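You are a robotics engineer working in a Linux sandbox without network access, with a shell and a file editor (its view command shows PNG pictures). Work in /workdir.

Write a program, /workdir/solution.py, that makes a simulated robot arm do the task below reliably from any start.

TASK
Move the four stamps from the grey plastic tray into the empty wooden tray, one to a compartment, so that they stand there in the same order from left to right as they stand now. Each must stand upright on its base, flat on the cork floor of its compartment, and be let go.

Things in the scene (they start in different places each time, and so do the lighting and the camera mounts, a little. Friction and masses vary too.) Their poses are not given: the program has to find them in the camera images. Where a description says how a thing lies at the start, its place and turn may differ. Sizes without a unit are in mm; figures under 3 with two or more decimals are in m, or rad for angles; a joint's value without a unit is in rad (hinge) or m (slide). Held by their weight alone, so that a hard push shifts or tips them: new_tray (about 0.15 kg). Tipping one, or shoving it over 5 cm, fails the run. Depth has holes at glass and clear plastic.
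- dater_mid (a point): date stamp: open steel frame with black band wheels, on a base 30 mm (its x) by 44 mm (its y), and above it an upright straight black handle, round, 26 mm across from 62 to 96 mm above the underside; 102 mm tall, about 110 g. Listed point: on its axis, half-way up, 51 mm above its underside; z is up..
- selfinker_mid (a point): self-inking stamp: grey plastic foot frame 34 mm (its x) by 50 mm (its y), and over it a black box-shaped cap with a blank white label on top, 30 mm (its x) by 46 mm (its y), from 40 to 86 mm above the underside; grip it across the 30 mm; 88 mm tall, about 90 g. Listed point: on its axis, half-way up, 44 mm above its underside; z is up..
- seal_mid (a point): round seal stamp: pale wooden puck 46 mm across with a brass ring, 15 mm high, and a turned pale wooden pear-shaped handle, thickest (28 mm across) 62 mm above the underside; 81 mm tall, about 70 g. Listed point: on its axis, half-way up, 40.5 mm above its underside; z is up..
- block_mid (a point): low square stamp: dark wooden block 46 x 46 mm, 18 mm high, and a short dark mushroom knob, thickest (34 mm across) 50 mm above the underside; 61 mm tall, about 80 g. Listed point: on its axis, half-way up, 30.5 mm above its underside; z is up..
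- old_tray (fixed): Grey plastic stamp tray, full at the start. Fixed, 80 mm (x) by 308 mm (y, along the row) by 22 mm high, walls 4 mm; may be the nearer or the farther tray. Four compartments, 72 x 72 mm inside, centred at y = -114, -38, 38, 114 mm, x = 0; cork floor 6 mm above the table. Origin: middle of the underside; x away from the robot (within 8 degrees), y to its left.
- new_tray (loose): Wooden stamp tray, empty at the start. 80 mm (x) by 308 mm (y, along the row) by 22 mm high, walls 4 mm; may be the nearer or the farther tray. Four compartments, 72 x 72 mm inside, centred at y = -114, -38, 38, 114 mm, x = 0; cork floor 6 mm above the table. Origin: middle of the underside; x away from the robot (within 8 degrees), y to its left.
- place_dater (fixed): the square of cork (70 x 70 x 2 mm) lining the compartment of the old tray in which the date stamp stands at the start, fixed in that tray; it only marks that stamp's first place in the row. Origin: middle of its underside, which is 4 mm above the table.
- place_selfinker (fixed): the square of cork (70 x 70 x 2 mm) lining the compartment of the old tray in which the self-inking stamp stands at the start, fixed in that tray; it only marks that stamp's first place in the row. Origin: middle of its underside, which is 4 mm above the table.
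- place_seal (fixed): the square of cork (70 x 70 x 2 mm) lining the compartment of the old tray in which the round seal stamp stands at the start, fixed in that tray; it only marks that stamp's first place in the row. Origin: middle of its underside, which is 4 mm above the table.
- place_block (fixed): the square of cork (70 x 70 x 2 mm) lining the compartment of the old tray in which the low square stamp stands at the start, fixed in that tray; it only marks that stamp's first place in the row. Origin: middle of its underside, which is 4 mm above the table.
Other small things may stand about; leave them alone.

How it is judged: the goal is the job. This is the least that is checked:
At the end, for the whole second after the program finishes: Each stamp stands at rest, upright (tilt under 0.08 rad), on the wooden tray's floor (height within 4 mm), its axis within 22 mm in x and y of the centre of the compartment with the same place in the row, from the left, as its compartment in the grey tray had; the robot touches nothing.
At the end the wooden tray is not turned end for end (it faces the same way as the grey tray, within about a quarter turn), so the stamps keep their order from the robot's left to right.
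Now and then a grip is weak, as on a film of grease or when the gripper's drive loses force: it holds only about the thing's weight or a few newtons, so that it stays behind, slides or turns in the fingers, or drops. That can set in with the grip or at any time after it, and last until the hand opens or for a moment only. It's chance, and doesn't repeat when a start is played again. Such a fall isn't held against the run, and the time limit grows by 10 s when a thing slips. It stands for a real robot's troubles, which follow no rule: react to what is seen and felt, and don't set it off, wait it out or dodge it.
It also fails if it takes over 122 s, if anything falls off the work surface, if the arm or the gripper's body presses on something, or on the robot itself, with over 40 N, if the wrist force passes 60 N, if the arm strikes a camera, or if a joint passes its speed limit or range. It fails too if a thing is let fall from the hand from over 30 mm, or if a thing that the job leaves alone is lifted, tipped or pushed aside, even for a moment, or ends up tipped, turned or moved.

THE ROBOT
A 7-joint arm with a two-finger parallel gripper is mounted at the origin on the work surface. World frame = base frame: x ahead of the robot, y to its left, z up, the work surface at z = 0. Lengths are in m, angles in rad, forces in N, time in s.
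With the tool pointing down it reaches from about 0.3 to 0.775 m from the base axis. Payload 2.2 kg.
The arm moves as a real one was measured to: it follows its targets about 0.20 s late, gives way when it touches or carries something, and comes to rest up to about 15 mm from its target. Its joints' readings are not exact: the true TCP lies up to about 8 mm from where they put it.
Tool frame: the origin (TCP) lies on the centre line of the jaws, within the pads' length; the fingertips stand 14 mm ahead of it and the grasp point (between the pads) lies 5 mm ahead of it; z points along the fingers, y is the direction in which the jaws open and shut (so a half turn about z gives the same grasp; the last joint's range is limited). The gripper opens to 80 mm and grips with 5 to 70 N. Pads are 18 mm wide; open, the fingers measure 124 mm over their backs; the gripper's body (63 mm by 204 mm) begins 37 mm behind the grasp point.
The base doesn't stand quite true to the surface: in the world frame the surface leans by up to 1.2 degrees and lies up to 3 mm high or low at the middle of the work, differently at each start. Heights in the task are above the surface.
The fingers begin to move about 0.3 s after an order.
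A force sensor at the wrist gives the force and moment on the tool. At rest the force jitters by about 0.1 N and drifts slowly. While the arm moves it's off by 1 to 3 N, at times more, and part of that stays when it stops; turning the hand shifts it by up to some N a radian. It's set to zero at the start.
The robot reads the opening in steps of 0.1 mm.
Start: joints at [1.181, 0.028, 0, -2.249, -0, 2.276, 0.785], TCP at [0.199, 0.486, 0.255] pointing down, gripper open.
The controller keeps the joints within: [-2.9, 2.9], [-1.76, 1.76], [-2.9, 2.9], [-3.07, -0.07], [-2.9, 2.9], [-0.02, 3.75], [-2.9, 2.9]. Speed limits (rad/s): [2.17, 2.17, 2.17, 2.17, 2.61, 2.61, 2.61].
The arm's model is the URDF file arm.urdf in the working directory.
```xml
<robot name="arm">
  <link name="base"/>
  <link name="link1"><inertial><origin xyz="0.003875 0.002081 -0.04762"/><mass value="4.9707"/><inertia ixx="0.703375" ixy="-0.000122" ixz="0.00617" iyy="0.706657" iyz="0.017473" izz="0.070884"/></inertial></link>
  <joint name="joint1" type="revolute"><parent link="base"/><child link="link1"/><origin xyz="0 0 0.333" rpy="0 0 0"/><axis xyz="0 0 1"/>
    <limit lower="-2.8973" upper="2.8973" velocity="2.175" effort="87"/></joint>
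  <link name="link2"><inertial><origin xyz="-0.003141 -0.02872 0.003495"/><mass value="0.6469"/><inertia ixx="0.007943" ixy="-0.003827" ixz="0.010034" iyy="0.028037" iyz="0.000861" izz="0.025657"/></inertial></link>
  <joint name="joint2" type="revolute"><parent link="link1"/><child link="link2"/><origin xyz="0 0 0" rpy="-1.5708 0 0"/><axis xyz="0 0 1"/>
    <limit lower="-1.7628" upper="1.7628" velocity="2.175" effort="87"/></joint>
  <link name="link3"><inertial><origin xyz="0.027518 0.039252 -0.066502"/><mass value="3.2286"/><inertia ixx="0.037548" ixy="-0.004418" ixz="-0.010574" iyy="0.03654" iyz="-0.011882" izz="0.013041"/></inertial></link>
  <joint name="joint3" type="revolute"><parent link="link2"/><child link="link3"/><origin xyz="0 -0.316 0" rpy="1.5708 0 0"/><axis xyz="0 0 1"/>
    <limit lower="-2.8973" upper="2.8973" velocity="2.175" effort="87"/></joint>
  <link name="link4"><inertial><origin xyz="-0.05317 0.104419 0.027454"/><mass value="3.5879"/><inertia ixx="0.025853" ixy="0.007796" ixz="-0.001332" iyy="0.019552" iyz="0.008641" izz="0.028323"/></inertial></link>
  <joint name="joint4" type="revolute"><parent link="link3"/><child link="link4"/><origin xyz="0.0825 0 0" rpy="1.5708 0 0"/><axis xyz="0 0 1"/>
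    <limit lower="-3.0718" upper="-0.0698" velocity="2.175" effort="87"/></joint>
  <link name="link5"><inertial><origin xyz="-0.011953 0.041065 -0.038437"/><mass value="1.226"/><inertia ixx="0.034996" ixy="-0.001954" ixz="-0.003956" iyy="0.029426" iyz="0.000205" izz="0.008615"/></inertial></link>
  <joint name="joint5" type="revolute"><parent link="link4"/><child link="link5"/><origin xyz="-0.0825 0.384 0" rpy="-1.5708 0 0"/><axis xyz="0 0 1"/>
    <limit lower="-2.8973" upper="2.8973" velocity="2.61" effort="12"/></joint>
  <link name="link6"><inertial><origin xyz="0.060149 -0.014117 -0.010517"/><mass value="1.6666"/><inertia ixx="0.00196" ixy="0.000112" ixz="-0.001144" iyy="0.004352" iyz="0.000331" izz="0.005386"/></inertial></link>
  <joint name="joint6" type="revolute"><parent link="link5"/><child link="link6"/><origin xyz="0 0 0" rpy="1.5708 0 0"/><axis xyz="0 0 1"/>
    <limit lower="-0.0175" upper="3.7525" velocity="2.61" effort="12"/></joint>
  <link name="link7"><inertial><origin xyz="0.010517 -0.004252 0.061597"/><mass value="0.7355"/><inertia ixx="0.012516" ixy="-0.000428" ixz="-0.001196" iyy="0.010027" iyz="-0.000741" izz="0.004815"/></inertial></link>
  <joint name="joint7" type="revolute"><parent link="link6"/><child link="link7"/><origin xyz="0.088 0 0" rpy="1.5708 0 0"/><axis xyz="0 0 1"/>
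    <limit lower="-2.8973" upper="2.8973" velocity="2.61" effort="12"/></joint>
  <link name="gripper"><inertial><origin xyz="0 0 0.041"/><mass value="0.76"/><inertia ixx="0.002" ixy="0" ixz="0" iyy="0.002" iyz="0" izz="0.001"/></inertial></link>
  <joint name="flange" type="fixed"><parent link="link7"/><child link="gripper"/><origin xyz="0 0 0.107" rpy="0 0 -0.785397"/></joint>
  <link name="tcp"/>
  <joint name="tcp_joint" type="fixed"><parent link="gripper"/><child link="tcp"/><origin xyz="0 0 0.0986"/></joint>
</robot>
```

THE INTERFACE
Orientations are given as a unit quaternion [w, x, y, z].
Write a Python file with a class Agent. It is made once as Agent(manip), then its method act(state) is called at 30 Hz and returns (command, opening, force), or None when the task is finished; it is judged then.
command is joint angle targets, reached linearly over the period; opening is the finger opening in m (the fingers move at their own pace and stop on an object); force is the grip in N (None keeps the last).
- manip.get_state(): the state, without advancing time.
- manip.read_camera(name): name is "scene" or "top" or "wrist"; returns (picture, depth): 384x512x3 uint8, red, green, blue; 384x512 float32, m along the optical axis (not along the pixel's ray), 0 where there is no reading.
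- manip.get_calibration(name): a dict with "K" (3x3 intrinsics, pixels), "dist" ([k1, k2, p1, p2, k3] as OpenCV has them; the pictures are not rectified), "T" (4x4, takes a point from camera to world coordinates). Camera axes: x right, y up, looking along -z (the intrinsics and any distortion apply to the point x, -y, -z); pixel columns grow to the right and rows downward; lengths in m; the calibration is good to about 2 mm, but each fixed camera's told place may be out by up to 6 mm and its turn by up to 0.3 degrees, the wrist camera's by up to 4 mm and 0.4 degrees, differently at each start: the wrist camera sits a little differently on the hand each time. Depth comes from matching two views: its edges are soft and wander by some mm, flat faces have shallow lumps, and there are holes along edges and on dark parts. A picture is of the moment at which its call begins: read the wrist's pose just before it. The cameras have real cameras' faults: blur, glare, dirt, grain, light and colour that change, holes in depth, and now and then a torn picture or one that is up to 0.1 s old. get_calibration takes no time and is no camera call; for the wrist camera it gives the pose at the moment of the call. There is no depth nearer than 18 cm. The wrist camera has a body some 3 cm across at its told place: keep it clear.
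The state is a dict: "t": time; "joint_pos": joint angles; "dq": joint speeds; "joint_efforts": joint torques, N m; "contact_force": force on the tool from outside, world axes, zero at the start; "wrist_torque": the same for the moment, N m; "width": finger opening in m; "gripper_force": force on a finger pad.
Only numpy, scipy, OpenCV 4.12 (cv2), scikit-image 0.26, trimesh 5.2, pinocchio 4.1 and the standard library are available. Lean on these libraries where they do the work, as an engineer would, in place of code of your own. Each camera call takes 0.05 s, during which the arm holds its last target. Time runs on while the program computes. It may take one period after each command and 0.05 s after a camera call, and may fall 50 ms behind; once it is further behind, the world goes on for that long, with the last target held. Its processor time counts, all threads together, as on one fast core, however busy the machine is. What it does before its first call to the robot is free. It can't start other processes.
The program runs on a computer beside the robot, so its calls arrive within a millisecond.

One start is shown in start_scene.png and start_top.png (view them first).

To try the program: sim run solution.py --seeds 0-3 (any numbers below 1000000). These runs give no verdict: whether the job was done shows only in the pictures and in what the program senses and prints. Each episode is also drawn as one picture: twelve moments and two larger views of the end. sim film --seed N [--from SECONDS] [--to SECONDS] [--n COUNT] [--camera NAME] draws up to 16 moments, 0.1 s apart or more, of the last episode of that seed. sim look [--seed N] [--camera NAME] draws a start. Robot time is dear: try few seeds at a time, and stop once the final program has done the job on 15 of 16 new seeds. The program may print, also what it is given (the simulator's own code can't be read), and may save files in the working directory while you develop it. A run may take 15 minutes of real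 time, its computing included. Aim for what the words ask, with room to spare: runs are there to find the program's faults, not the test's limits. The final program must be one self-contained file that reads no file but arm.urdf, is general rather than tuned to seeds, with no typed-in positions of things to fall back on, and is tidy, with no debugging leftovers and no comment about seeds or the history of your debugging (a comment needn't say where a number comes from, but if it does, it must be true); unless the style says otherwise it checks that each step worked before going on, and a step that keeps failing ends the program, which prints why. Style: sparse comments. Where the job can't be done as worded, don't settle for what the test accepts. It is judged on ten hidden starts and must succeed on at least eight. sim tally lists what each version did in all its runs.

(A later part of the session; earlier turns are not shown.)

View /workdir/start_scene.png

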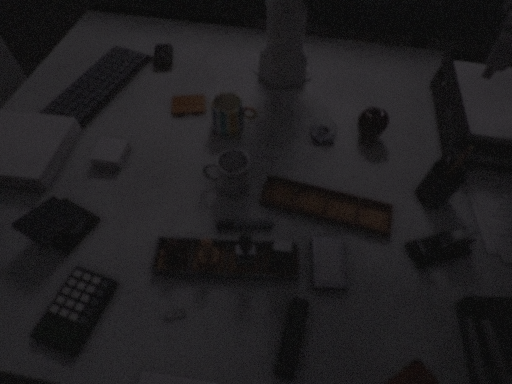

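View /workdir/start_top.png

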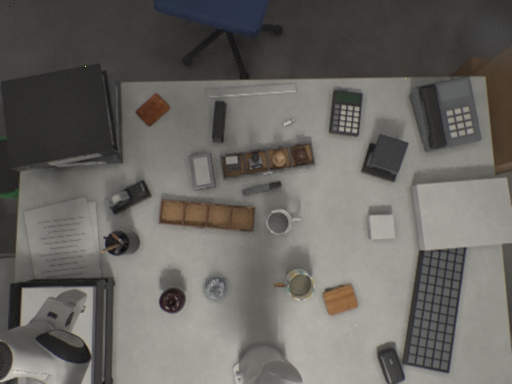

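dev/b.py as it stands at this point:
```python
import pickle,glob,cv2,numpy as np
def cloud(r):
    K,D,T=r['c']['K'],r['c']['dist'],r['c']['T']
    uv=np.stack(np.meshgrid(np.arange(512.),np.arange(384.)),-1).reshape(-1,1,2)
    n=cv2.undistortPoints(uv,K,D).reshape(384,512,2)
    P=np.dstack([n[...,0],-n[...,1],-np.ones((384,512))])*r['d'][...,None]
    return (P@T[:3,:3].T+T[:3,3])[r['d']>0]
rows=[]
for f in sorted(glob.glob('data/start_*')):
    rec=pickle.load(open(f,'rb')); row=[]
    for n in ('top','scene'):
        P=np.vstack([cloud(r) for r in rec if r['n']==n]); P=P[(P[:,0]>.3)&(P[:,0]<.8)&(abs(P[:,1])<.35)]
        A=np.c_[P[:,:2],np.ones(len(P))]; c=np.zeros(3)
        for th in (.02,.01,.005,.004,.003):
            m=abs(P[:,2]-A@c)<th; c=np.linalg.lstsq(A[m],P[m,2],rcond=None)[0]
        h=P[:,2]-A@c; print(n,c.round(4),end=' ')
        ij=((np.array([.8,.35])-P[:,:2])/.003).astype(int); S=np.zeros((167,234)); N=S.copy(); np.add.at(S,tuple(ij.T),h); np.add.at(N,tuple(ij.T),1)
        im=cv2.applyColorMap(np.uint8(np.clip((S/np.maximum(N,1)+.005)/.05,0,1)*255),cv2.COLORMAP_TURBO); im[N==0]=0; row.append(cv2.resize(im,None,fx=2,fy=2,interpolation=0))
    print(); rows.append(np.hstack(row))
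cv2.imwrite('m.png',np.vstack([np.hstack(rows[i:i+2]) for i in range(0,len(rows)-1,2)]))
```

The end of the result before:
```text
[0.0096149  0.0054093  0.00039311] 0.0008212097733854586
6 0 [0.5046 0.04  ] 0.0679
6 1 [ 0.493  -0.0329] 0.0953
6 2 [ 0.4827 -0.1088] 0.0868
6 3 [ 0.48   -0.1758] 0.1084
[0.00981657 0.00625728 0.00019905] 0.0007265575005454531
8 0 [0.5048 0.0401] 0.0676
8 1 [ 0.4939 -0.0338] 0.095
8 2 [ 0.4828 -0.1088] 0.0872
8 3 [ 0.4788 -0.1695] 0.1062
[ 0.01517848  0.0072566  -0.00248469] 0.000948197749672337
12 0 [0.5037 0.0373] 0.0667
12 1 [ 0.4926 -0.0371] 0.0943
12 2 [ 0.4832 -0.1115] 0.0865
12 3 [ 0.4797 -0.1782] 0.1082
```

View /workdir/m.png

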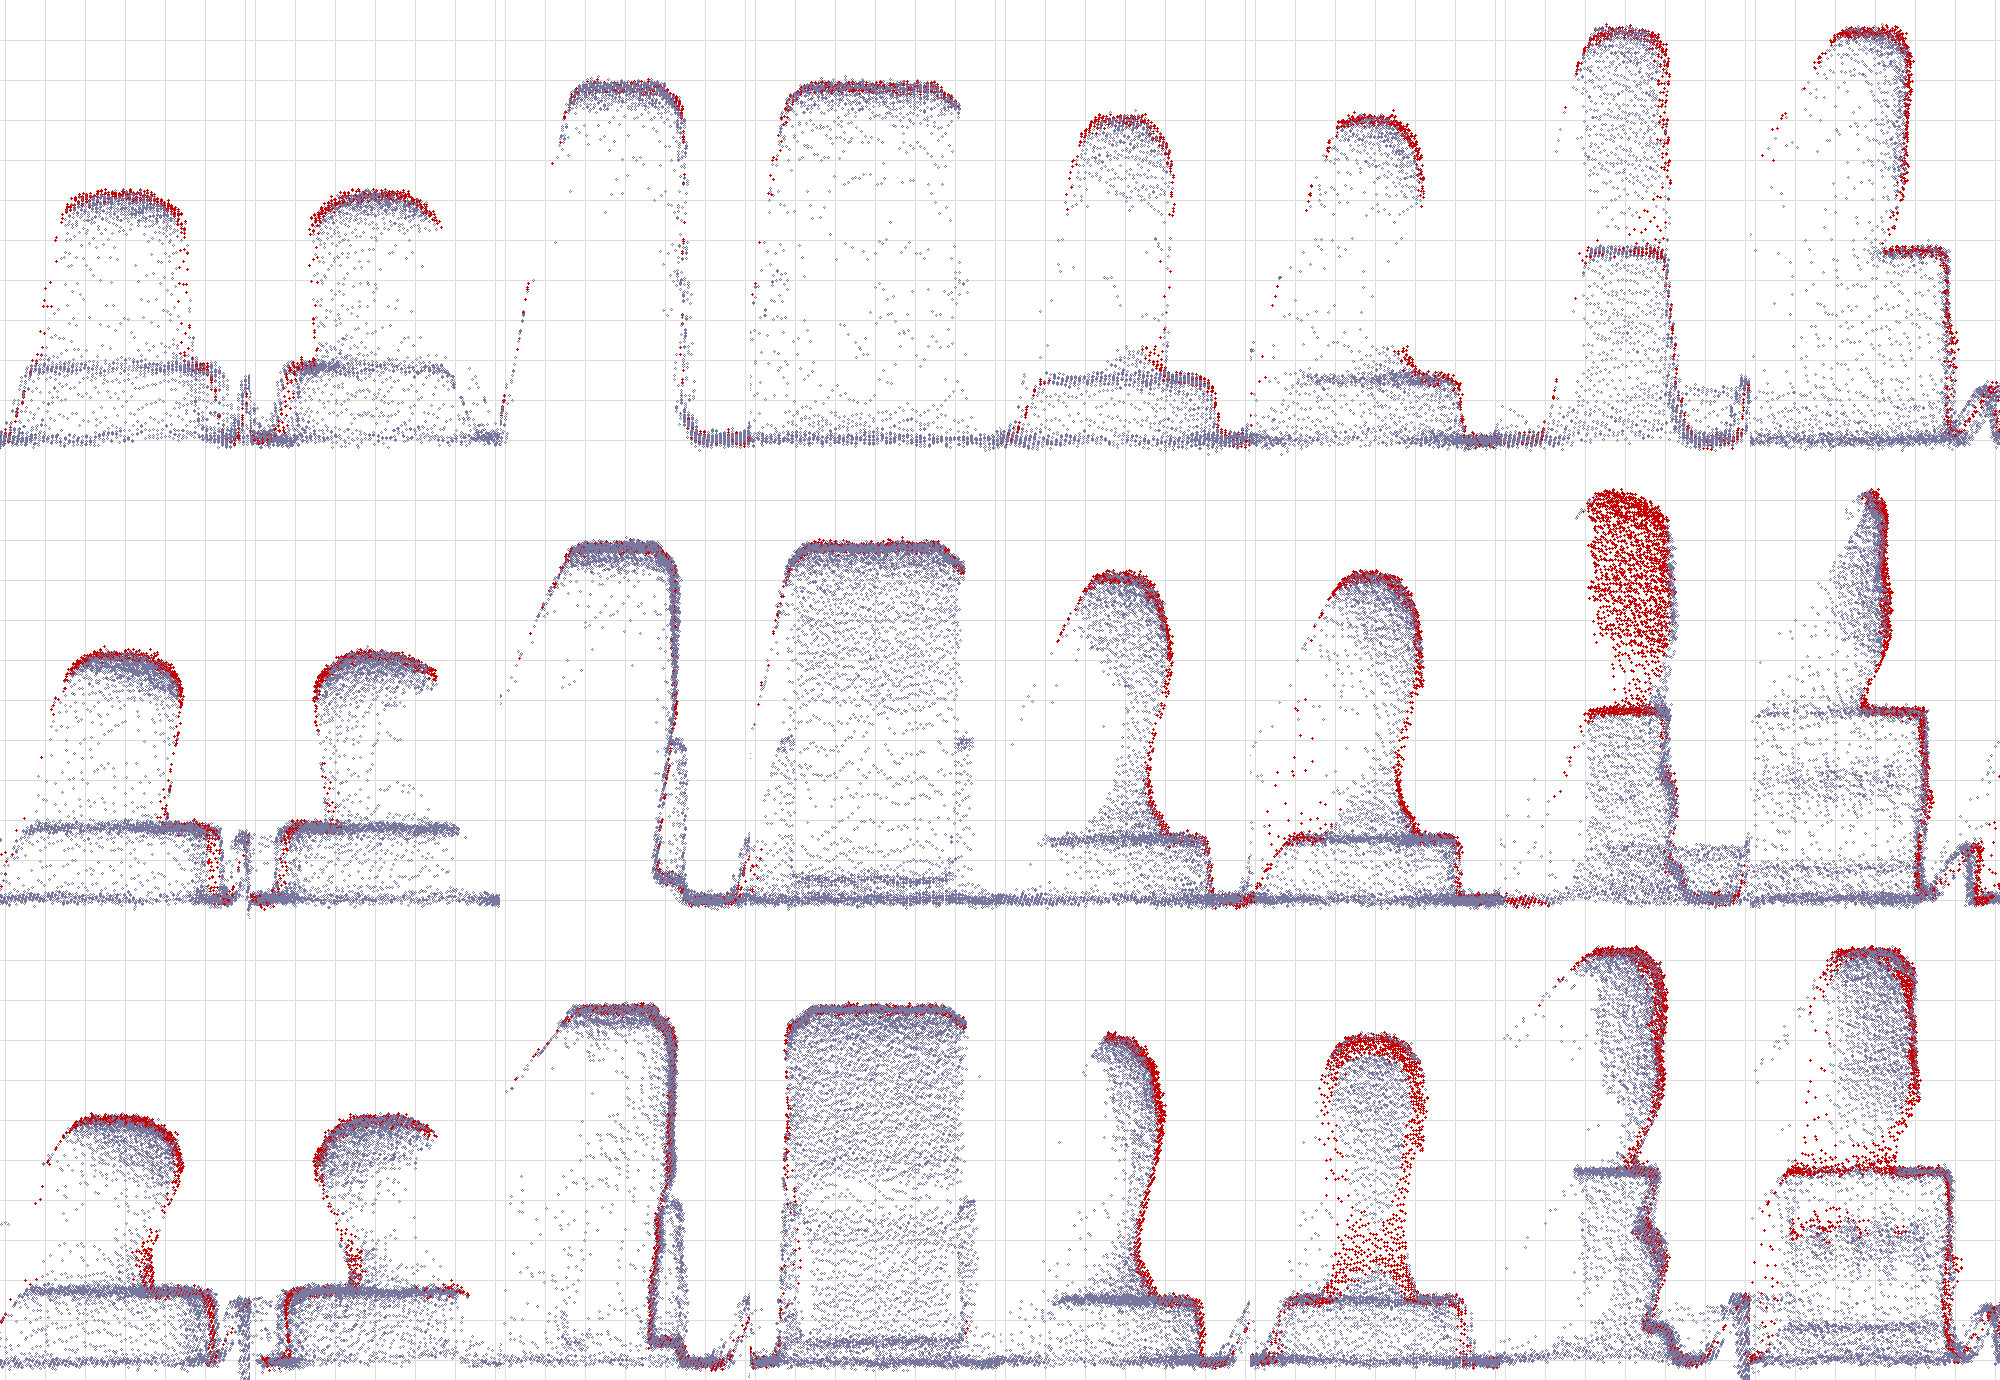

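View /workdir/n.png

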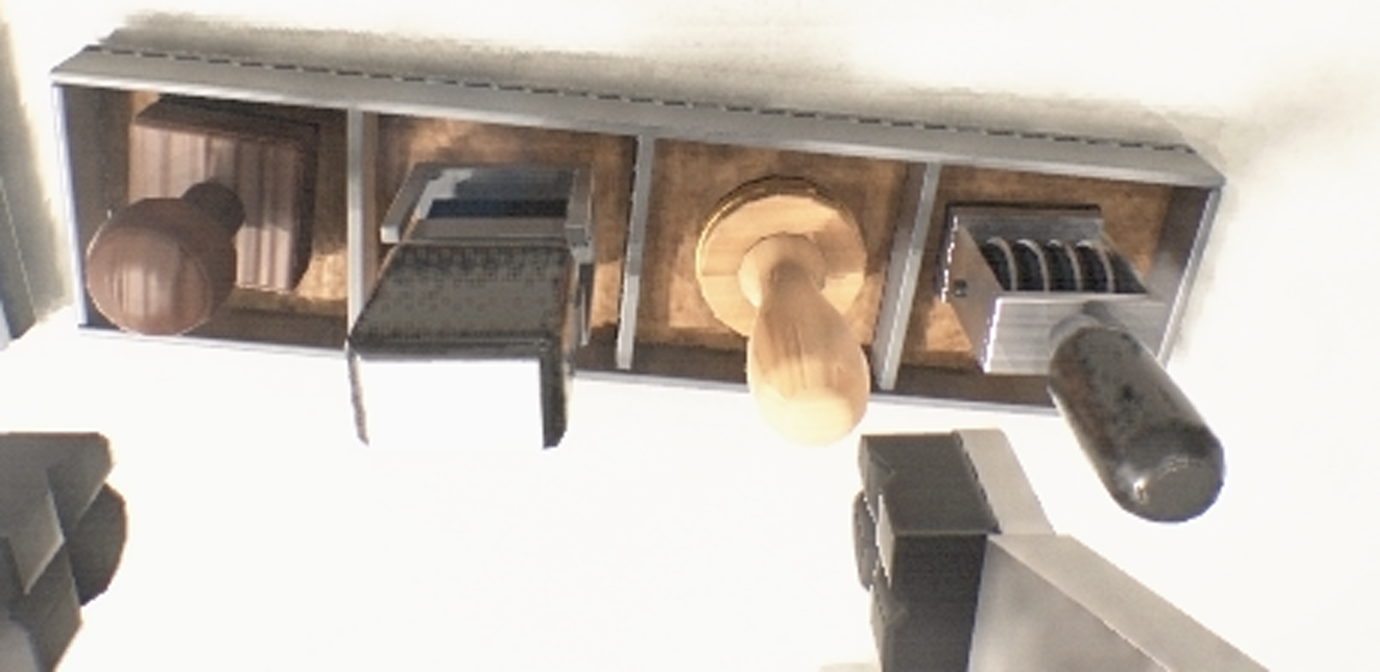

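```bash
cd /workdir; cat > solution.py <<'E'
"""Move four stamps from the grey tray to the wooden tray, keeping their order.

Poses are 4x4 matrices in the table frame: the base frame, levelled so that the surface is z = 0.
The job is a generator that yields once per control period.
"""
import itertools
from collections import deque

import cv2
import numpy as np
import pinocchio as pin
from scipy import ndimage
from scipy.optimize import least_squares
from scipy.spatial.transform import Rotation

DT = 1 / 30
TIME_LIMIT = 122.0
UP = np.array([0.0, 0.0, 1.0])
DOWN = np.diag([1.0, -1.0, -1.0, 1.0])

CELL_Y = (0.114, 0.038, -0.038, -0.114)
TRAY_HALF = np.array([0.040, 0.154])
FLOOR, RIM = 0.006, 0.022

PAD = 0.005
LOOK_HEIGHT = 0.225
GRIP_FORCE = 30.0
MAX_TRIES = 5

MAP_ORIGIN, MAP_STEP, MAP_SHAPE = np.array([0.20, -0.50]), 0.004, (175, 250)


class Failure(Exception):
    """The job can't go on."""


class Retry(Exception):
    """A step failed; look again and repeat it."""


# ---------------------------------------------------------------- geometry

def pose(p=(0, 0, 0), turn=(0, 0, 0)):
    T = np.eye(4)
    T[:3, :3] = pin.exp3(np.asarray(turn, float))
    T[:3, 3] = p
    return T


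def upright(x, y, z, yaw):
    return pose((x, y, z), (0, 0, yaw))


def apply(T, points):
    return np.asarray(points) @ T[:3, :3].T + T[:3, 3]


def local(T, points):
    return (np.asarray(points) - T[:3, 3]) @ T[:3, :3]


def yaw_of(T):
    return np.arctan2(T[1, 0], T[0, 0])


def tilt_of(T):
    return np.arccos(np.clip(T[2, 2], -1, 1))


def wrap(angle, period):
    return (angle + period / 2) % period - period / 2


def shifted(T, offset):
    return pose(offset) @ T


def raised(T, height):
    return shifted(T, UP * height)


def blend(A, B, u):
    T = pose(turn=u * pin.log3(B[:3, :3] @ A[:3, :3].T)) @ A
    T[:3, 3] = (1 - u) * A[:3, 3] + u * B[:3, 3]
    return T


def box_distance(points, low, high):
    d = np.maximum(np.asarray(low) - points, points - np.asarray(high))
    return np.linalg.norm(np.maximum(d, 0), axis=-1) + np.minimum(d.max(-1), 0)


def thin(points, count):
    return points[np.linspace(0, len(points) - 1, min(count, len(points))).astype(int)]


# ---------------------------------------------------------------- stamps and trays

class Shape:
    """A stamp as boxes (x, y, z0, z1) and a turned profile (z, radius), in mm."""
    CORNER = np.array([-45, -45, -20])

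    def __init__(self, name, height, grip_height, grip_width, symmetry, boxes, profile=None):
        self.name, self.symmetry = name, symmetry
        self.height, self.grip_height, self.grip_width = height / 1e3, grip_height / 1e3, grip_width / 1e3
        self.round_grip = profile is not None
        x, y, z = np.mgrid[0:90, 0:90, 0:145] + self.CORNER[:, None, None, None] + 0.5
        solid = np.zeros(x.shape, bool)
        for dx, dy, z0, z1 in boxes:
            solid |= (abs(x) < dx / 2) & (abs(y) < dy / 2) & (z > z0) & (z < z1)
        if profile:
            solid |= np.hypot(x, y) < np.interp(z, *np.transpose(profile), left=0, right=0)
        edt = ndimage.distance_transform_edt
        self.field = ndimage.gaussian_filter(np.where(solid, 0.5 - edt(solid), edt(~solid) - 0.5), 0.7) / 1e3
        skin = np.stack([x, y, z], -1)[solid & ~ndimage.binary_erosion(solid)] / 1e3
        self.skin = skin[np.random.default_rng(0).permutation(len(skin))[:1500]]
        self.low, self.high = skin.min(0), skin.max(0)

    def distance(self, T, points):
        index = local(T, points) * 1e3 - self.CORNER - 0.5
        inside = np.clip(index, 0, np.array(self.field.shape) - 1)
        return ndimage.map_coordinates(self.field, inside.T, order=1) + np.linalg.norm(index - inside, axis=1) / 1e3

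    def fit(self, T, points, free, scale=0.002):
        """Refine a pose along the free axes (x, y, z, turns about them); returns it with the share of points met."""
        centre = apply(T, UP * self.height / 2)
        free = list(free)

        def moved(values):
            v = np.zeros(6)
            v[free] = values - 1
            return pose(centre + v[:3] * 0.03, v[3:]) @ shifted(T, -centre)

        best = least_squares(lambda v: self.distance(moved(v), points), np.ones(len(free)), loss="cauchy",
                             f_scale=scale, diff_step=3e-3, max_nfev=20, xtol=1e-3, ftol=1e-3, gtol=None)
        return moved(best.x), float(np.mean(np.exp(-(best.fun / 0.003) ** 2)))


def make_shapes():
    return [
        Shape("date stamp", 102, 76, 26, np.pi, [(30, 44, 0, 8), (22, 42, 8, 47)],
              [(47, 7), (52, 8), (62, 13), (96, 13), (100, 11), (102, 7)]),
        Shape("self-inking stamp", 88, 66, 30, np.pi, [(34, 50, 0, 6), (26, 48, 6, 40), (30, 46, 40, 88)]),
        Shape("seal stamp", 81, 61, 28, 0, [],
              [(0, 23), (15, 23), (15.1, 12), (20, 8.5), (30, 7), (40, 8.5), (52, 12.5), (62, 14), (70, 13),
               (77, 9.5), (81, 4)]),
        Shape("square stamp", 61, 49, 34, np.pi / 2, [(46, 46, 0, 18)],
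              [(18, 8), (30, 7), (38, 10), (45, 15.5), (50, 17), (55, 15.5), (59, 11), (61, 5)]),
    ]


class Stamp:
    def __init__(self, shape, cell, T):
        self.shape, self.cell, self.pose = shape, cell, T
        self.tries = 0
        self.done = False


def wall_distance(tray, points):
    """Horizontal distance to the nearest centre line of a tray's walls."""
    x, y = np.abs(local(tray, points)[:, :2]).T
    along = np.hypot(x - 0.038, np.maximum(y - 0.152, 0))
    across = np.hypot(y - np.clip(np.round(y / 0.076), 0, 2) * 0.076, np.maximum(x - 0.038, 0))
    return np.minimum(along, across)


def over_tray(tray, points, margin):
    return (np.abs(local(tray, points)[:, :2]) < TRAY_HALF + margin).all(1)


def cell_pose(tray, cell):
    return tray @ pose((0, CELL_Y[cell], FLOOR))


def fit_tray(tray, points, reach):
    """Fit the walls to the points at rim height; reach is how far the guess may be out."""
    points = points[(points[:, 2] > RIM - 0.007) & (points[:, 2] < RIM + 0.004)]
    points = thin(points[over_tray(tray, points, reach + 0.005)], 500)
    if len(points) < 100:
        return None
    steps = np.arange(-reach, reach + 1e-6, 0.005)
    guesses = [tray @ upright(x, y, 0, 0) for x in steps for y in steps]
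    tray = min(guesses, key=lambda T: np.minimum(wall_distance(T, points[::3]), 0.008).sum())
    for scale in (0.004, 0.002):
        fit = least_squares(lambda v: np.r_[wall_distance(tray @ upright(v[0], v[1], 0, v[2]), points), v * 0.1],
                            np.zeros(3), loss="cauchy", f_scale=scale, x_scale=(1, 1, 10), max_nfev=15)
        tray = tray @ upright(*fit.x[:2], 0, fit.x[2])
    return tray if np.mean(wall_distance(tray, points) < 0.004) > 0.5 else None


# ---------------------------------------------------------------- depth

def fit_surface(points):
    """The table frame, from points of which most lie on the surface."""
    points = thin(points[(np.abs(points[:, 2]) < 0.03) & (map_index(points)[1])], 4000)
    if len(points) < 500:
        return None
    A = np.c_[points[:, :2], np.ones(len(points))]
    trials = [np.linalg.lstsq(A[i], points[i, 2], rcond=None)[0]
              for i in np.random.default_rng(0).integers(len(points), size=(60, 4))]

    def support(c):
        off = points[:, 2] - A @ c
        return np.sum(np.abs(off) < 0.002) - np.sum(off < -0.004)

    c = max(trials, key=support)
    for band in (0.004, 0.003, 0.002):
        near = np.abs(points[:, 2] - A @ c) < band
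        c = np.linalg.lstsq(A[near], points[near, 2], rcond=None)[0]
    return pose((0, 0, c[2]), (c[1], -c[0], 0)) if np.hypot(c[0], c[1]) < 0.06 else None


def map_index(points):
    index = np.floor((points[:, :2] - MAP_ORIGIN) / MAP_STEP).astype(int)
    inside = ((index >= 0) & (index < MAP_SHAPE)).all(1)
    return tuple(np.clip(index, 0, np.array(MAP_SHAPE) - 1).T), inside


def map_points(heights):
    index = np.indices(MAP_SHAPE).reshape(2, -1).T
    return np.c_[MAP_ORIGIN + (index + 0.5) * MAP_STEP, heights.ravel()]


def top_heights(points):
    heights = np.zeros(MAP_SHAPE)
    np.maximum.at(heights, map_index(points[map_index(points)[1]])[0], points[map_index(points)[1], 2])
    return heights


def mean_heights(points):
    points = points[map_index(points)[1]]
    index = np.ravel_multi_index(map_index(points)[0], MAP_SHAPE)
    total, count = (np.bincount(index, w, np.prod(MAP_SHAPE)).reshape(MAP_SHAPE) for w in (points[:, 2], None))
    nearest = ndimage.distance_transform_edt(count == 0, return_distances=False, return_indices=True)
    return (total / np.maximum(count, 1))[tuple(nearest)]


def match_tray(heights, full):
    """The best place for a full or an empty tray in a height map, and its correlation."""
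    heights = np.clip(heights, -0.005, 0.04).astype(np.float32)
    half = np.array([16, 44])
    grid = np.c_[(np.indices(2 * half + 1).reshape(2, -1).T - half) * MAP_STEP, np.zeros(np.prod(2 * half + 1))]
    found = []
    for yaw in np.radians(np.arange(-10, 11, 2)):
        tray = upright(0, 0, 0, yaw)
        model = np.where(wall_distance(tray, grid) < 0.003, RIM, FLOOR * over_tray(tray, grid, 0))
        if full:
            for cell in range(4):
                model[np.linalg.norm(local(cell_pose(tray, cell), grid)[:, :2], axis=1) < 0.021] = 0.04
        model = ndimage.gaussian_filter(model.reshape(2 * half + 1), 1).astype(np.float32)
        score = cv2.matchTemplate(heights, model, cv2.TM_CCOEFF_NORMED)
        index = np.unravel_index(score.argmax(), score.shape)
        found.append((score.max(), upright(*(MAP_ORIGIN + (index + half + 0.5) * MAP_STEP), 0, yaw)))
    return max(found, key=lambda f: f[0])


class Camera:
    def __init__(self, manip, name):
        self.manip, self.name = manip, name
        calibration = manip.get_calibration(name)
        self.K, self.dist = np.array(calibration["K"]), np.array(calibration["dist"])
        pixels = np.mgrid[0:384, 0:512][::-1].transpose(1, 2, 0).astype(np.float32)
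        x, y = cv2.undistortPoints(pixels[::8, ::8].reshape(-1, 1, 2) + 3.5, self.K, self.dist).reshape(48, 64, 2).T
        self.rays = cv2.resize(np.dstack([x.T, -y.T, -np.ones_like(x.T)]), (512, 384))
        self.rays[:4] = self.rays[-4:] = self.rays[:, :4] = self.rays[:, -4:] = 0

    def cloud(self, max_slope=4.0):
        """Points in the base frame, without the smear along depth edges."""
        T = np.array(self.manip.get_calibration(self.name)["T"])
        depth = cv2.medianBlur(self.manip.read_camera(self.name)[1], 3)
        kernel = np.ones((3, 3), np.uint8)
        nearest = cv2.erode(np.where(depth > 0, depth, np.float32(9)), kernel)
        slope = (cv2.dilate(depth, kernel) - nearest) * self.K[0, 0] / 2
        good = (depth > 0) & (slope < max_slope * depth) & (self.rays[..., 2] < 0)
        return apply(T, self.rays[good] * depth[good, None])


# ---------------------------------------------------------------- arm

class Arm:
    """Kinematics, and a joint servo that takes out the friction dead band."""
    DEAD_BAND = np.array([0.007, 0.016, 0.003, 0.014, 0.015, 0.021, 0.019])
    LAG_TICKS = 5

    def __init__(self):
        self.model = pin.buildModelFromUrdf("arm.urdf")
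        self.data = self.model.createData()
        self.tcp = self.model.getFrameId("tcp")
        self.low = self.model.lowerPositionLimit + 0.08
        self.high = self.model.upperPositionLimit - 0.08
        self.integral = np.zeros(7)
        self.heading = np.zeros(7)
        self.target = self.history = None

    def hold(self, q):
        self.target = np.array(q)
        self.history = deque([self.target] * (self.LAG_TICKS + 1), self.LAG_TICKS + 1)

    def forward(self, q):
        pin.framesForwardKinematics(self.model, self.data, np.asarray(q))
        return self.data.oMf[self.tcp].homogeneous.copy()

    def inverse(self, T, q, rounds=3):
        """Joints near q for a tool pose, and the error that is left."""
        for _ in range(rounds):
            now = self.forward(q)
            error = np.r_[T[:3, 3] - now[:3, 3], pin.log3(T[:3, :3] @ now[:3, :3].T)]
            J = pin.computeFrameJacobian(self.model, self.data, q, self.tcp, pin.LOCAL_WORLD_ALIGNED)
            rest = np.zeros(7)
            rest[2] = -0.01 * q[2]
            step = rest + J.T @ np.linalg.solve(J @ J.T + 1e-4 * np.eye(6), error - J @ rest)
            q = np.clip(q + step * min(1, 0.3 / (np.abs(step).max() + 1e-9)), self.low, self.high)
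        return q, np.linalg.norm(error)

    def command(self, q):
        step = self.target - self.history[-1]
        self.history.append(self.target)
        error = np.clip(self.history[0] - q, -0.05, 0.05)
        self.integral = np.clip(self.integral + 2.5 * DT * np.clip(error, -0.006, 0.006), -0.03, 0.03)
        self.heading = np.clip(self.heading + step / 0.001, -1, 1)
        command = self.target + step + 0.8 * error + self.integral + 0.5 * self.DEAD_BAND * self.heading
        return np.clip(command, self.low - 0.04, self.high + 0.04)


def hand_boxes(opening):
    """Fingers, body and camera as boxes in the tool frame."""
    gap = opening / 2
    return [((-0.010, gap, -0.032), (0.010, gap + 0.022, 0.014)),
            ((-0.010, -gap - 0.022, -0.032), (0.010, -gap, 0.014)),
            ((-0.032, -0.102, -0.110), (0.032, 0.102, -0.032)),
            ((0.030, 0.002, -0.110), (0.093, 0.038, -0.060))]


def clearance(frames, boxes, obstacles):
    """The least distance from the boxes, at each of the frames, to the obstacle points."""
    least = 0.05
    for T in frames:
        points = local(T, obstacles)
        for low, high in boxes:
            near = points[((points > np.subtract(low, least)) & (points < np.add(high, least))).all(1)]
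            if len(near):
                least = min(least, box_distance(near, low, high).min())
        if least <= 0:
            break
    return least


# ---------------------------------------------------------------- the job

class Agent:
    def __init__(self, manip):
        self.manip = manip
        self.arm = Arm()
        self.shapes = make_shapes()
        self.table = np.eye(4)
        self.camera_offset = np.zeros(3)
        self.opening = 0.08
        self.force = GRIP_FORCE
        self.forces = deque(maxlen=8)
        self.stamps = []
        self.job = self.run()

    def act(self, state):
        self.state = state
        self.forces.append(np.array(state["contact_force"]))
        if self.arm.target is None:
            self.arm.hold(state["joint_pos"])
        try:
            next(self.job)
        except StopIteration:
            return None
        except Failure as failure:
            print(f"Stopped at {state['t']:.1f} s: {failure}")
            return None
        return self.arm.command(np.array(self.manip.get_state()["joint_pos"])), self.opening, self.force

    def run(self):
        self.cameras = {name: Camera(self.manip, name) for name in ("top", "scene", "wrist")}
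        yield from self.find_trays()
        yield from self.survey()
        while waiting := [s for s in self.stamps if not s.done]:
            yield from self.transfer(self.choose_next(waiting))
        print(f"All four stamps stand in the wooden tray at {self.state['t']:.1f} s.")

    # ---- motion

    def tool(self):
        return np.linalg.inv(self.table) @ self.arm.forward(self.state["joint_pos"])

    def aim(self):
        return np.linalg.inv(self.table) @ self.arm.forward(self.arm.target)

    def steer(self, T):
        q, _ = self.arm.inverse(self.table @ T, self.arm.target)
        self.arm.target = self.arm.target + np.clip(q - self.arm.target, -1.6 * DT, 1.6 * DT)

    def wait(self, seconds):
        for _ in range(round(seconds / DT)):
            yield

    def follow(self, path, speed, check=None):
        """Run smoothly along path(u), u from 0 to 1."""
        frames = [path(u) for u in np.linspace(0, 1, 9)]
        length = np.linalg.norm(np.diff([T[:3, 3] for T in frames], axis=0), axis=1).sum()
        turn = np.linalg.norm(pin.log3(frames[-1][:3, :3] @ frames[0][:3, :3].T))
        ticks = int(max(0.3, length / speed, 2.6 * np.sqrt(length), turn / 0.8) / DT)
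        for u in np.arange(1, ticks + 1) / ticks:
            self.steer(path(u ** 3 * (10 - 15 * u + 6 * u * u)))
            yield
            if check:
                check()

    def move(self, goal, speed=0.25, check=None):
        start = self.aim()
        yield from self.follow(lambda u: blend(start, goal, u), speed, check)

    def settle(self, tolerance=0.0015, patience=1.0):
        yield from self.wait(0.2)
        for _ in range(round(patience / DT)):
            off = np.linalg.norm(self.tool()[:3, 3] - self.aim()[:3, 3])
            if off < tolerance and np.abs(self.state["dq"]).max() < 0.015:
                return
            yield

    def set_opening(self, opening):
        """Open or close the fingers and wait until they stand still."""
        self.opening = opening
        widths = deque(maxlen=4)
        yield from self.wait(0.4)
        for _ in range(60):
            widths.append(self.state["width"])
            if len(widths) == 4 and np.ptp(widths) < 0.0003:
                return
            yield

    # ---- seeing

    def find_trays(self):
        for _ in range(MAX_TRIES):
            clouds = [self.cameras[name].cloud(max_slope=5) for name in ("top", "scene")]
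            clouds = [local(T, c) for c in clouds if (T := fit_surface(c)) is not None]
            yield
            if not clouds:
                continue
            heights = mean_heights(np.vstack(clouds))
            old_score, self.old_tray = match_tray(heights, full=True)
            taken = over_tray(self.old_tray, map_points(heights), 0.008).reshape(MAP_SHAPE)
            new_score, self.new_tray = match_tray(np.where(taken, 0, heights), full=False)
            if min(old_score, new_score) > 0.5:
                self.clutter = np.zeros(MAP_SHAPE)
                self.add_clutter(np.vstack(clouds), 0.015)
                return
        raise Failure("the fixed cameras don't show both trays")

    def add_clutter(self, points, margin):
        points = points[points[:, 2] > 0.010]
        points = points[~over_tray(self.old_tray, points, margin) & ~over_tray(self.new_tray, points, margin)]
        self.clutter = np.maximum(self.clutter, ndimage.median_filter(top_heights(points), 3))

    def scan(self):
        """A wrist camera cloud in the table frame, which is levelled anew."""
        for _ in range(MAX_TRIES):
            points = self.cameras["wrist"].cloud()
            points += self.arm.forward(self.state["joint_pos"])[:3, :3] @ self.camera_offset
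            table = fit_surface(points)
            yield
            if table is not None:
                self.table = table
                points = local(table, points)
                return points[points[:, 2] > 0.009]
        raise Failure("the wrist camera doesn't show the work surface")

    def identify(self, points):
        """The four stamps in the grey tray, or None."""
        fits = np.empty((4, 4), object)
        for cell in range(4):
            home = cell_pose(self.old_tray, cell)
            inside = points[np.abs(local(home, points)[:, :2]).max(1) < 0.032]
            inside = thin(inside[inside[:, 2] > FLOOR + 0.008], 300)
            if len(inside) < 50:
                return None
            top = inside[inside[:, 2] > np.percentile(inside[:, 2], 95) - 0.008].mean(0)
            for k, shape in enumerate(self.shapes):
                fits[cell, k] = shape.fit(upright(*top[:2], FLOOR, yaw_of(home)), inside, (0, 1, 5))
        order = max(itertools.permutations(range(4)), key=lambda o: sum(fits[c, k][1] for c, k in enumerate(o)))
        if min(fits[c, k][1] for c, k in enumerate(order)) < 0.5:
            return None
        return [Stamp(self.shapes[k], c, fits[c, k][0]) for c, k in enumerate(order)]

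    def survey(self):
        """Measure both trays and the stamps, then the wrist camera's offset on the hand."""
        for attempt in range(MAX_TRIES):
            yield from self.move(self.new_tray @ pose((-0.01 * attempt, 0, 0.31)) @ DOWN, speed=0.3)
            yield from self.settle(0.005)
            points = yield from self.scan()
            if (tray := fit_tray(self.new_tray, points, 0.02)) is not None:
                self.new_tray = tray
                self.add_clutter(points, 0.008)
                break
        else:
            raise Failure("the wrist camera doesn't show the wooden tray")
        for attempt in range(MAX_TRIES):
            yield from self.move(self.old_tray @ pose((-0.02 - 0.01 * attempt, 0, 0.26 + 0.01 * attempt)) @ DOWN)
            yield from self.settle(0.005)
            points = yield from self.scan()
            if (tray := fit_tray(self.old_tray, points, 0.02)) is not None:
                self.old_tray = tray
                if stamps := self.identify(points):
                    self.stamps = stamps
                    self.add_clutter(points, 0.008)
                    break
        else:
            raise Failure("the four stamps can't be told apart")
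        yield from self.calibrate_camera()

    def calibrate_camera(self):
        """Turn the hand in place: the stamps seem to move by the error in the camera's told place."""
        first = self.tool()
        yield from self.move(self.aim() @ upright(0, 0, 0, -np.pi / 2))
        yield from self.settle(0.005)
        points = yield from self.scan()
        seen = [(s, self.refit(s, points)) for s in self.stamps]
        shifts = [T[:2, 3] - s.pose[:2, 3] for s, T in seen if T is not None]
        if len(shifts) < 2:
            print("The wrist camera could not be checked; its told place is used.")
            return
        offset = np.linalg.solve(first[:2, :2] - self.tool()[:2, :2], np.median(shifts, axis=0))
        self.camera_offset[:2] = np.clip(offset, -0.006, 0.006)
        correction = np.r_[first[:2, :2] @ self.camera_offset[:2], 0]
        self.old_tray, self.new_tray = shifted(self.old_tray, correction), shifted(self.new_tray, correction)
        for stamp in self.stamps:
            stamp.pose = shifted(stamp.pose, correction)

    def refit(self, stamp, points):
        """The stamp's pose if it stands about where it is thought to, else None."""
        shape = stamp.shape
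        points = points[np.linalg.norm(points[:, :2] - stamp.pose[:2, 3], axis=1) < 0.045]
        points = points[points[:, 2] > stamp.pose[2, 3] + 0.008]
        for tray in (self.old_tray, self.new_tray):
            points = points[(points[:, 2] > RIM + 0.004) | (wall_distance(tray, points) > 0.006)]
        if np.sum(points[:, 2] > stamp.pose[2, 3] + shape.height - 0.012) < 60:
            return None
        points = thin(points, 400)
        T, _ = shape.fit(stamp.pose, points, (0, 1, 5), 0.005)
        T, share = shape.fit(T, points, (0, 1, 5))
        free, _ = shape.fit(T, points, range(6))
        return T if share > 0.6 and tilt_of(free) < 0.12 and abs(free[2, 3] - T[2, 3]) < 0.004 else None

    def look_at(self, stamp):
        """Look down on a stamp and bring its pose and the wooden tray's up to date."""
        view = upright(*stamp.pose[:2, 3], LOOK_HEIGHT, yaw_of(self.old_tray) + np.pi / 2) @ DOWN
        yield from self.move(view)
        yield from self.settle(0.005)
        for _ in range(3):
            points = yield from self.scan()
            if (T := self.refit(stamp, points)) is not None:
                stamp.pose = T
                if (tray := fit_tray(self.new_tray, points, 0.01)) is not None:
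                    self.new_tray = tray
                return
        raise Failure(f"the {stamp.shape.name} is lost")

    def is_home(self, stamp):
        off = local(cell_pose(self.new_tray, stamp.cell), stamp.pose[:3, 3])
        return tilt_of(stamp.pose) < 0.05 and np.abs(off[:2]).max() < 0.016 and abs(off[2]) < 0.004

    # ---- planning

    def obstacles(self, moved):
        """Points on everything but one stamp."""
        ground = map_points(self.clutter)
        for tray in (self.old_tray, self.new_tray):
            near = np.flatnonzero(over_tray(tray, ground, 0.005))
            ground[near, 2] = RIM * (wall_distance(tray, ground[near]) < 0.003)
        points = np.vstack([ground[ground[:, 2] > 0]]
                           + [apply(s.pose, s.shape.skin[:500]) for s in self.stamps if s is not moved])
        middle = (moved.pose[:2, 3] + cell_pose(self.new_tray, moved.cell)[:2, 3]) / 2
        return points[np.linalg.norm(points[:, :2] - middle, axis=1) < 0.3]

    def plan_grasp(self, stamp):
        """Tool poses to take a standing stamp and to set it down, and the room they leave the hand."""
        shape = stamp.shape
        obstacles = self.obstacles(stamp)
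        home = cell_pose(self.new_tray, stamp.cell)
        across = yaw_of(home) + np.pi / 2
        boxes = hand_boxes(shape.grip_width + 0.03)
        square = wrap(yaw_of(home) - yaw_of(stamp.pose), shape.symmetry) if shape.symmetry else 0.0
        yaws = across - square + np.radians([0, 15, -15, 30, -30, 50, -50, 70, -70, -90])
        if not shape.round_grip:
            yaws = [across - square]
        plans = []
        for yaw in yaws:
            take = upright(*stamp.pose[:2, 3], stamp.pose[2, 3] + shape.grip_height + PAD, yaw) @ DOWN
            put = upright(*home[:2, 3], FLOOR + shape.grip_height + PAD, yaw + square) @ DOWN
            plans.append((clearance([take, put], boxes, obstacles), take, put))
            if plans[-1][0] > 0.012:
                break
        return max(plans, key=lambda p: p[0])

    def choose_next(self, waiting):
        """Start at the end to which the wooden tray is offset, so that the way across is open."""
        leftward = local(self.old_tray, self.new_tray[:3, 3])[1] > 0
        waiting = waiting if leftward else waiting[::-1]
        return next((s for s in waiting if self.plan_grasp(s)[0] > 0.008), waiting[0])

    def plan_carry(self, stamp, take, put):
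        """The lowest clear way across: a level curve from above take to above put."""
        shape = stamp.shape
        obstacles = self.obstacles(stamp)
        held = local(take, apply(stamp.pose, shape.skin))
        boxes = hand_boxes(shape.grip_width) + [(held.min(0), held.max(0))]
        side = np.sign(local(self.new_tray, take[:3, 3])[0]) * self.new_tray[:3, 0]
        for height in (0.036, 0.046, 0.062, 0.09, 0.125, 0.16):
            start = raised(take, height - stamp.pose[2, 3])
            end = raised(put, height - FLOOR)
            for bow in (0, 0.06, 0.12):
                def path(u):
                    return shifted(blend(start, end, u * u * (3 - 2 * u)), 3 * bow * u * (1 - u) * (2 * u - 1) * side)
                if clearance([path(u) for u in np.linspace(0.1, 0.9, 12)], boxes, obstacles) > 0.012:
                    return path
        return path

    # ---- handling

    def check_held(self):
        if self.state["width"] < self.held_width - 0.004:
            raise Retry("it slipped from the fingers")

    def transfer(self, stamp):
        yield from self.look_at(stamp)
        while not self.is_home(stamp):
            stamp.tries += 1
            if stamp.tries > MAX_TRIES:
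                raise Failure(f"the {stamp.shape.name} could not be moved in {MAX_TRIES} tries")
            try:
                _, take, put = self.plan_grasp(stamp)
                path = self.plan_carry(stamp, take, put)
                yield from self.grasp(stamp, take)
                yield from self.move(path(0), 0.1, self.check_held)
                yield from self.settle(0.004, 0.3)
                self.check_held()
                yield from self.follow(path, 0.15, self.check_held)
                yield from self.settle()
                yield from self.set_down(put)
                stamp.pose = put @ np.linalg.inv(take) @ stamp.pose
            except Retry as retry:
                print(f"{stamp.shape.name} at {self.state['t']:.1f} s: {retry}")
            yield from self.set_opening(stamp.shape.grip_width + 0.03)
            yield from self.move(raised(self.aim(), LOOK_HEIGHT - self.aim()[2, 3]))
            yield from self.look_at(stamp)
        stamp.done = True

    def grasp(self, stamp, take):
        shape = stamp.shape
        self.opening = shape.grip_width + 0.03
        yield from self.move(take @ pose((0, 0, shape.grip_height - shape.height - 0.025)))
        yield from self.settle(0.003, 0.5)
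        yield from self.move(take, 0.08)
        yield from self.settle()
        yield from self.set_opening(0.0)
        self.held_width = self.state["width"]
        if abs(self.held_width - shape.grip_width) > 0.005:
            raise Retry(f"the fingers closed to {self.held_width * 1e3:.0f} mm")

    def set_down(self, put):
        """Lower the stamp until it is felt to stand."""
        rest = np.mean(self.forces, axis=0)
        start = self.aim()
        depth = 0.0
        while depth < start[2, 3] - put[2, 3] + 0.008:
            depth += DT * (0.035 if start[2, 3] - depth > put[2, 3] + 0.004 else 0.015)
            self.steer(raised(start, -depth))
            yield
            self.check_held()
            if min(self.forces[-1][2], self.forces[-2][2]) - rest[2] > 3.5:
                break
        self.steer(raised(start, self.tool()[2, 3] - start[2, 3]))
        self.arm.hold(self.arm.target)
E
sed -i '/^from scipy.spatial.transform import Rotation/d' solution.py
cat > dev/wrap.py <<'E'

# ---- dev logging
import pickle as _pk, time as _tm
_Base = Agent
class _M:
    def __init__(s, m): s.m=m; s.rec=[]
    def get_state(s): return s.m.get_state()
    def get_calibration(s,n): return s.m.get_calibration(n)
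    def read_camera(s,n):
        st=s.m.get_state(); c=s.m.get_calibration(n); i,d=s.m.read_camera(n); s.rec.append(dict(n=n,st=st,c=c,i=i,d=d)); return i,d
class Agent(_Base):
    def __init__(s,m):
        super().__init__(_M(m)); s.log=[]; s.snaps=[]
    def act(s,st):
        try: r=super().act(st)
        except Exception:
            import traceback; print(traceback.format_exc()); r=None
        if r is None:
            k=int(abs(s.manip.get_calibration('scene')['T'][0,3])*1e6); print('dump',k)
            _pk.dump(dict(rec=s.manip.rec,log=s.log,snaps=s.snaps,clutter=getattr(s,'clutter',None),off=s.camera_offset,old=s.old_tray,new=s.new_tray),open(f'data/run_{k}.pkl','wb'))
        else: s.log.append((st,s.arm.history[0],r))
        return r
    def P(s,*a): print(f"[{s.state['t']:.1f}]",*a)
    def survey(s):
        c=s.old_tray[:2,3].copy(),s.new_tray[:2,3].copy()
        yield from super().survey()
        s.P('trays',s.old_tray[:2,3].round(3),s.new_tray[:2,3].round(3),'coarse err',((c[0]-s.old_tray[:2,3])*1e3).round(),((c[1]-s.new_tray[:2,3])*1e3).round(),'cam',(s.camera_offset*1e3).round(1),[x.shape.name[:4] for x in s.stamps])
    def look_at(s,x,*a,**k):
        p=x.pose.copy(); n=s.new_tray.copy(); r=yield from super().look_at(x,*a,**k)
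        s.snaps.append((s.state['t'],s.table,s.old_tray,s.new_tray,[(y.shape.name,y.cell,y.pose) for y in s.stamps]))
        s.P('look',x.shape.name[:4],'moved',((x.pose-p)[:3,3]*1e3).round(1),'tilt %.2f'%tilt_of(x.pose),'home',(local(cell_pose(s.new_tray,x.cell),x.pose[:3,3])*1e3).round(1),'yaw %.2f'%(yaw_of(x.pose)-yaw_of(s.new_tray)),'tray moved',((s.new_tray-n)[:2,3]*1e3).round(1)); return r
    def plan_carry(s,x,take,put,*a):
        r=super().plan_carry(x,take,put,*a); s.P('carry lift %.3f'%(r(0)[2,3]-take[2,3]),'yaw %.0f'%np.degrees(yaw_of(take))); return r
    def set_down(s,put,*a):
        r=yield from super().set_down(put,*a); s.P('down err',((s.tool()-put)[:3,3]*1e3).round(1),'w0 %.1f w %.1f'%(s.held_width*1e3,s.state['width']*1e3)); return r
E
cat > dev/go.sh <<'E'
cd /workdir; cat solution.py dev/wrap.py $2 > dev/test.py; sim run dev/test.py --seeds $1
E
cat > dev/off.py <<'E'
import sys,pickle,glob,time; sys.path.insert(0,'.')
from solution import *; import solution as S
class M:
    def __init__(s,rec): s.r={r['n']:r for r in rec}
    def get_calibration(s,n): return s.r[n]['c']
    def read_camera(s,n): return s.r[n]['i'],s.r[n]['d']
if __name__=='__main__':
    ag=Agent(None); ims=[]
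    mt=S.match_tray
    def m2(h,full):
        r=mt(h,full); print(round(float(r[0]),2),r[1][:2,3].round(3),end=' '); return r
    S.match_tray=m2
    for f in sorted(glob.glob('data/start_*')):
        m=M(pickle.load(open(f,'rb'))); t=time.time(); ag.cameras={n:Camera(m,n) for n in ('top','scene')}
        list(ag.find_trays()); print('t',round(time.time()-t,2),ag.clutter.max().round(3))
        ims.append(cv2.resize(cv2.applyColorMap(np.uint8(np.clip(ag.clutter[::-1,::-1]/.2,0,1)*255),cv2.COLORMAP_TURBO),None,fx=2,fy=2,interpolation=0))
    cv2.imwrite('m.png',np.vstack([np.hstack(ims[:4]),np.hstack(ims[4:8])]))
E
OMP_NUM_THREADS=1 python dev/off.py
```

View /workdir/m.png

```text
0.86 [0.646 0.058] 0.85 [0.462 0.062] t 0.23 0.526
0.89 [ 0.578 -0.002] 0.86 [ 0.442 -0.07 ] t 0.21 0.547
0.86 [ 0.658 -0.026] 0.89 [0.478 0.046] t 0.17 0.527
0.89 [ 0.554 -0.026] 0.9 [0.706 0.014] t 0.21 0.515
0.85 [ 0.618 -0.106] 0.87 [0.442 0.066] t 0.2 0.529
0.77 [ 0.466 -0.07 ] 0.85 [ 0.65  -0.078] t 0.29 0.527
0.85 [ 0.542 -0.066] 0.84 [ 0.678 -0.098] t 0.27 0.533
0.89 [0.442 0.066] 0.9 [ 0.674 -0.066] t 0.19 0.524
```

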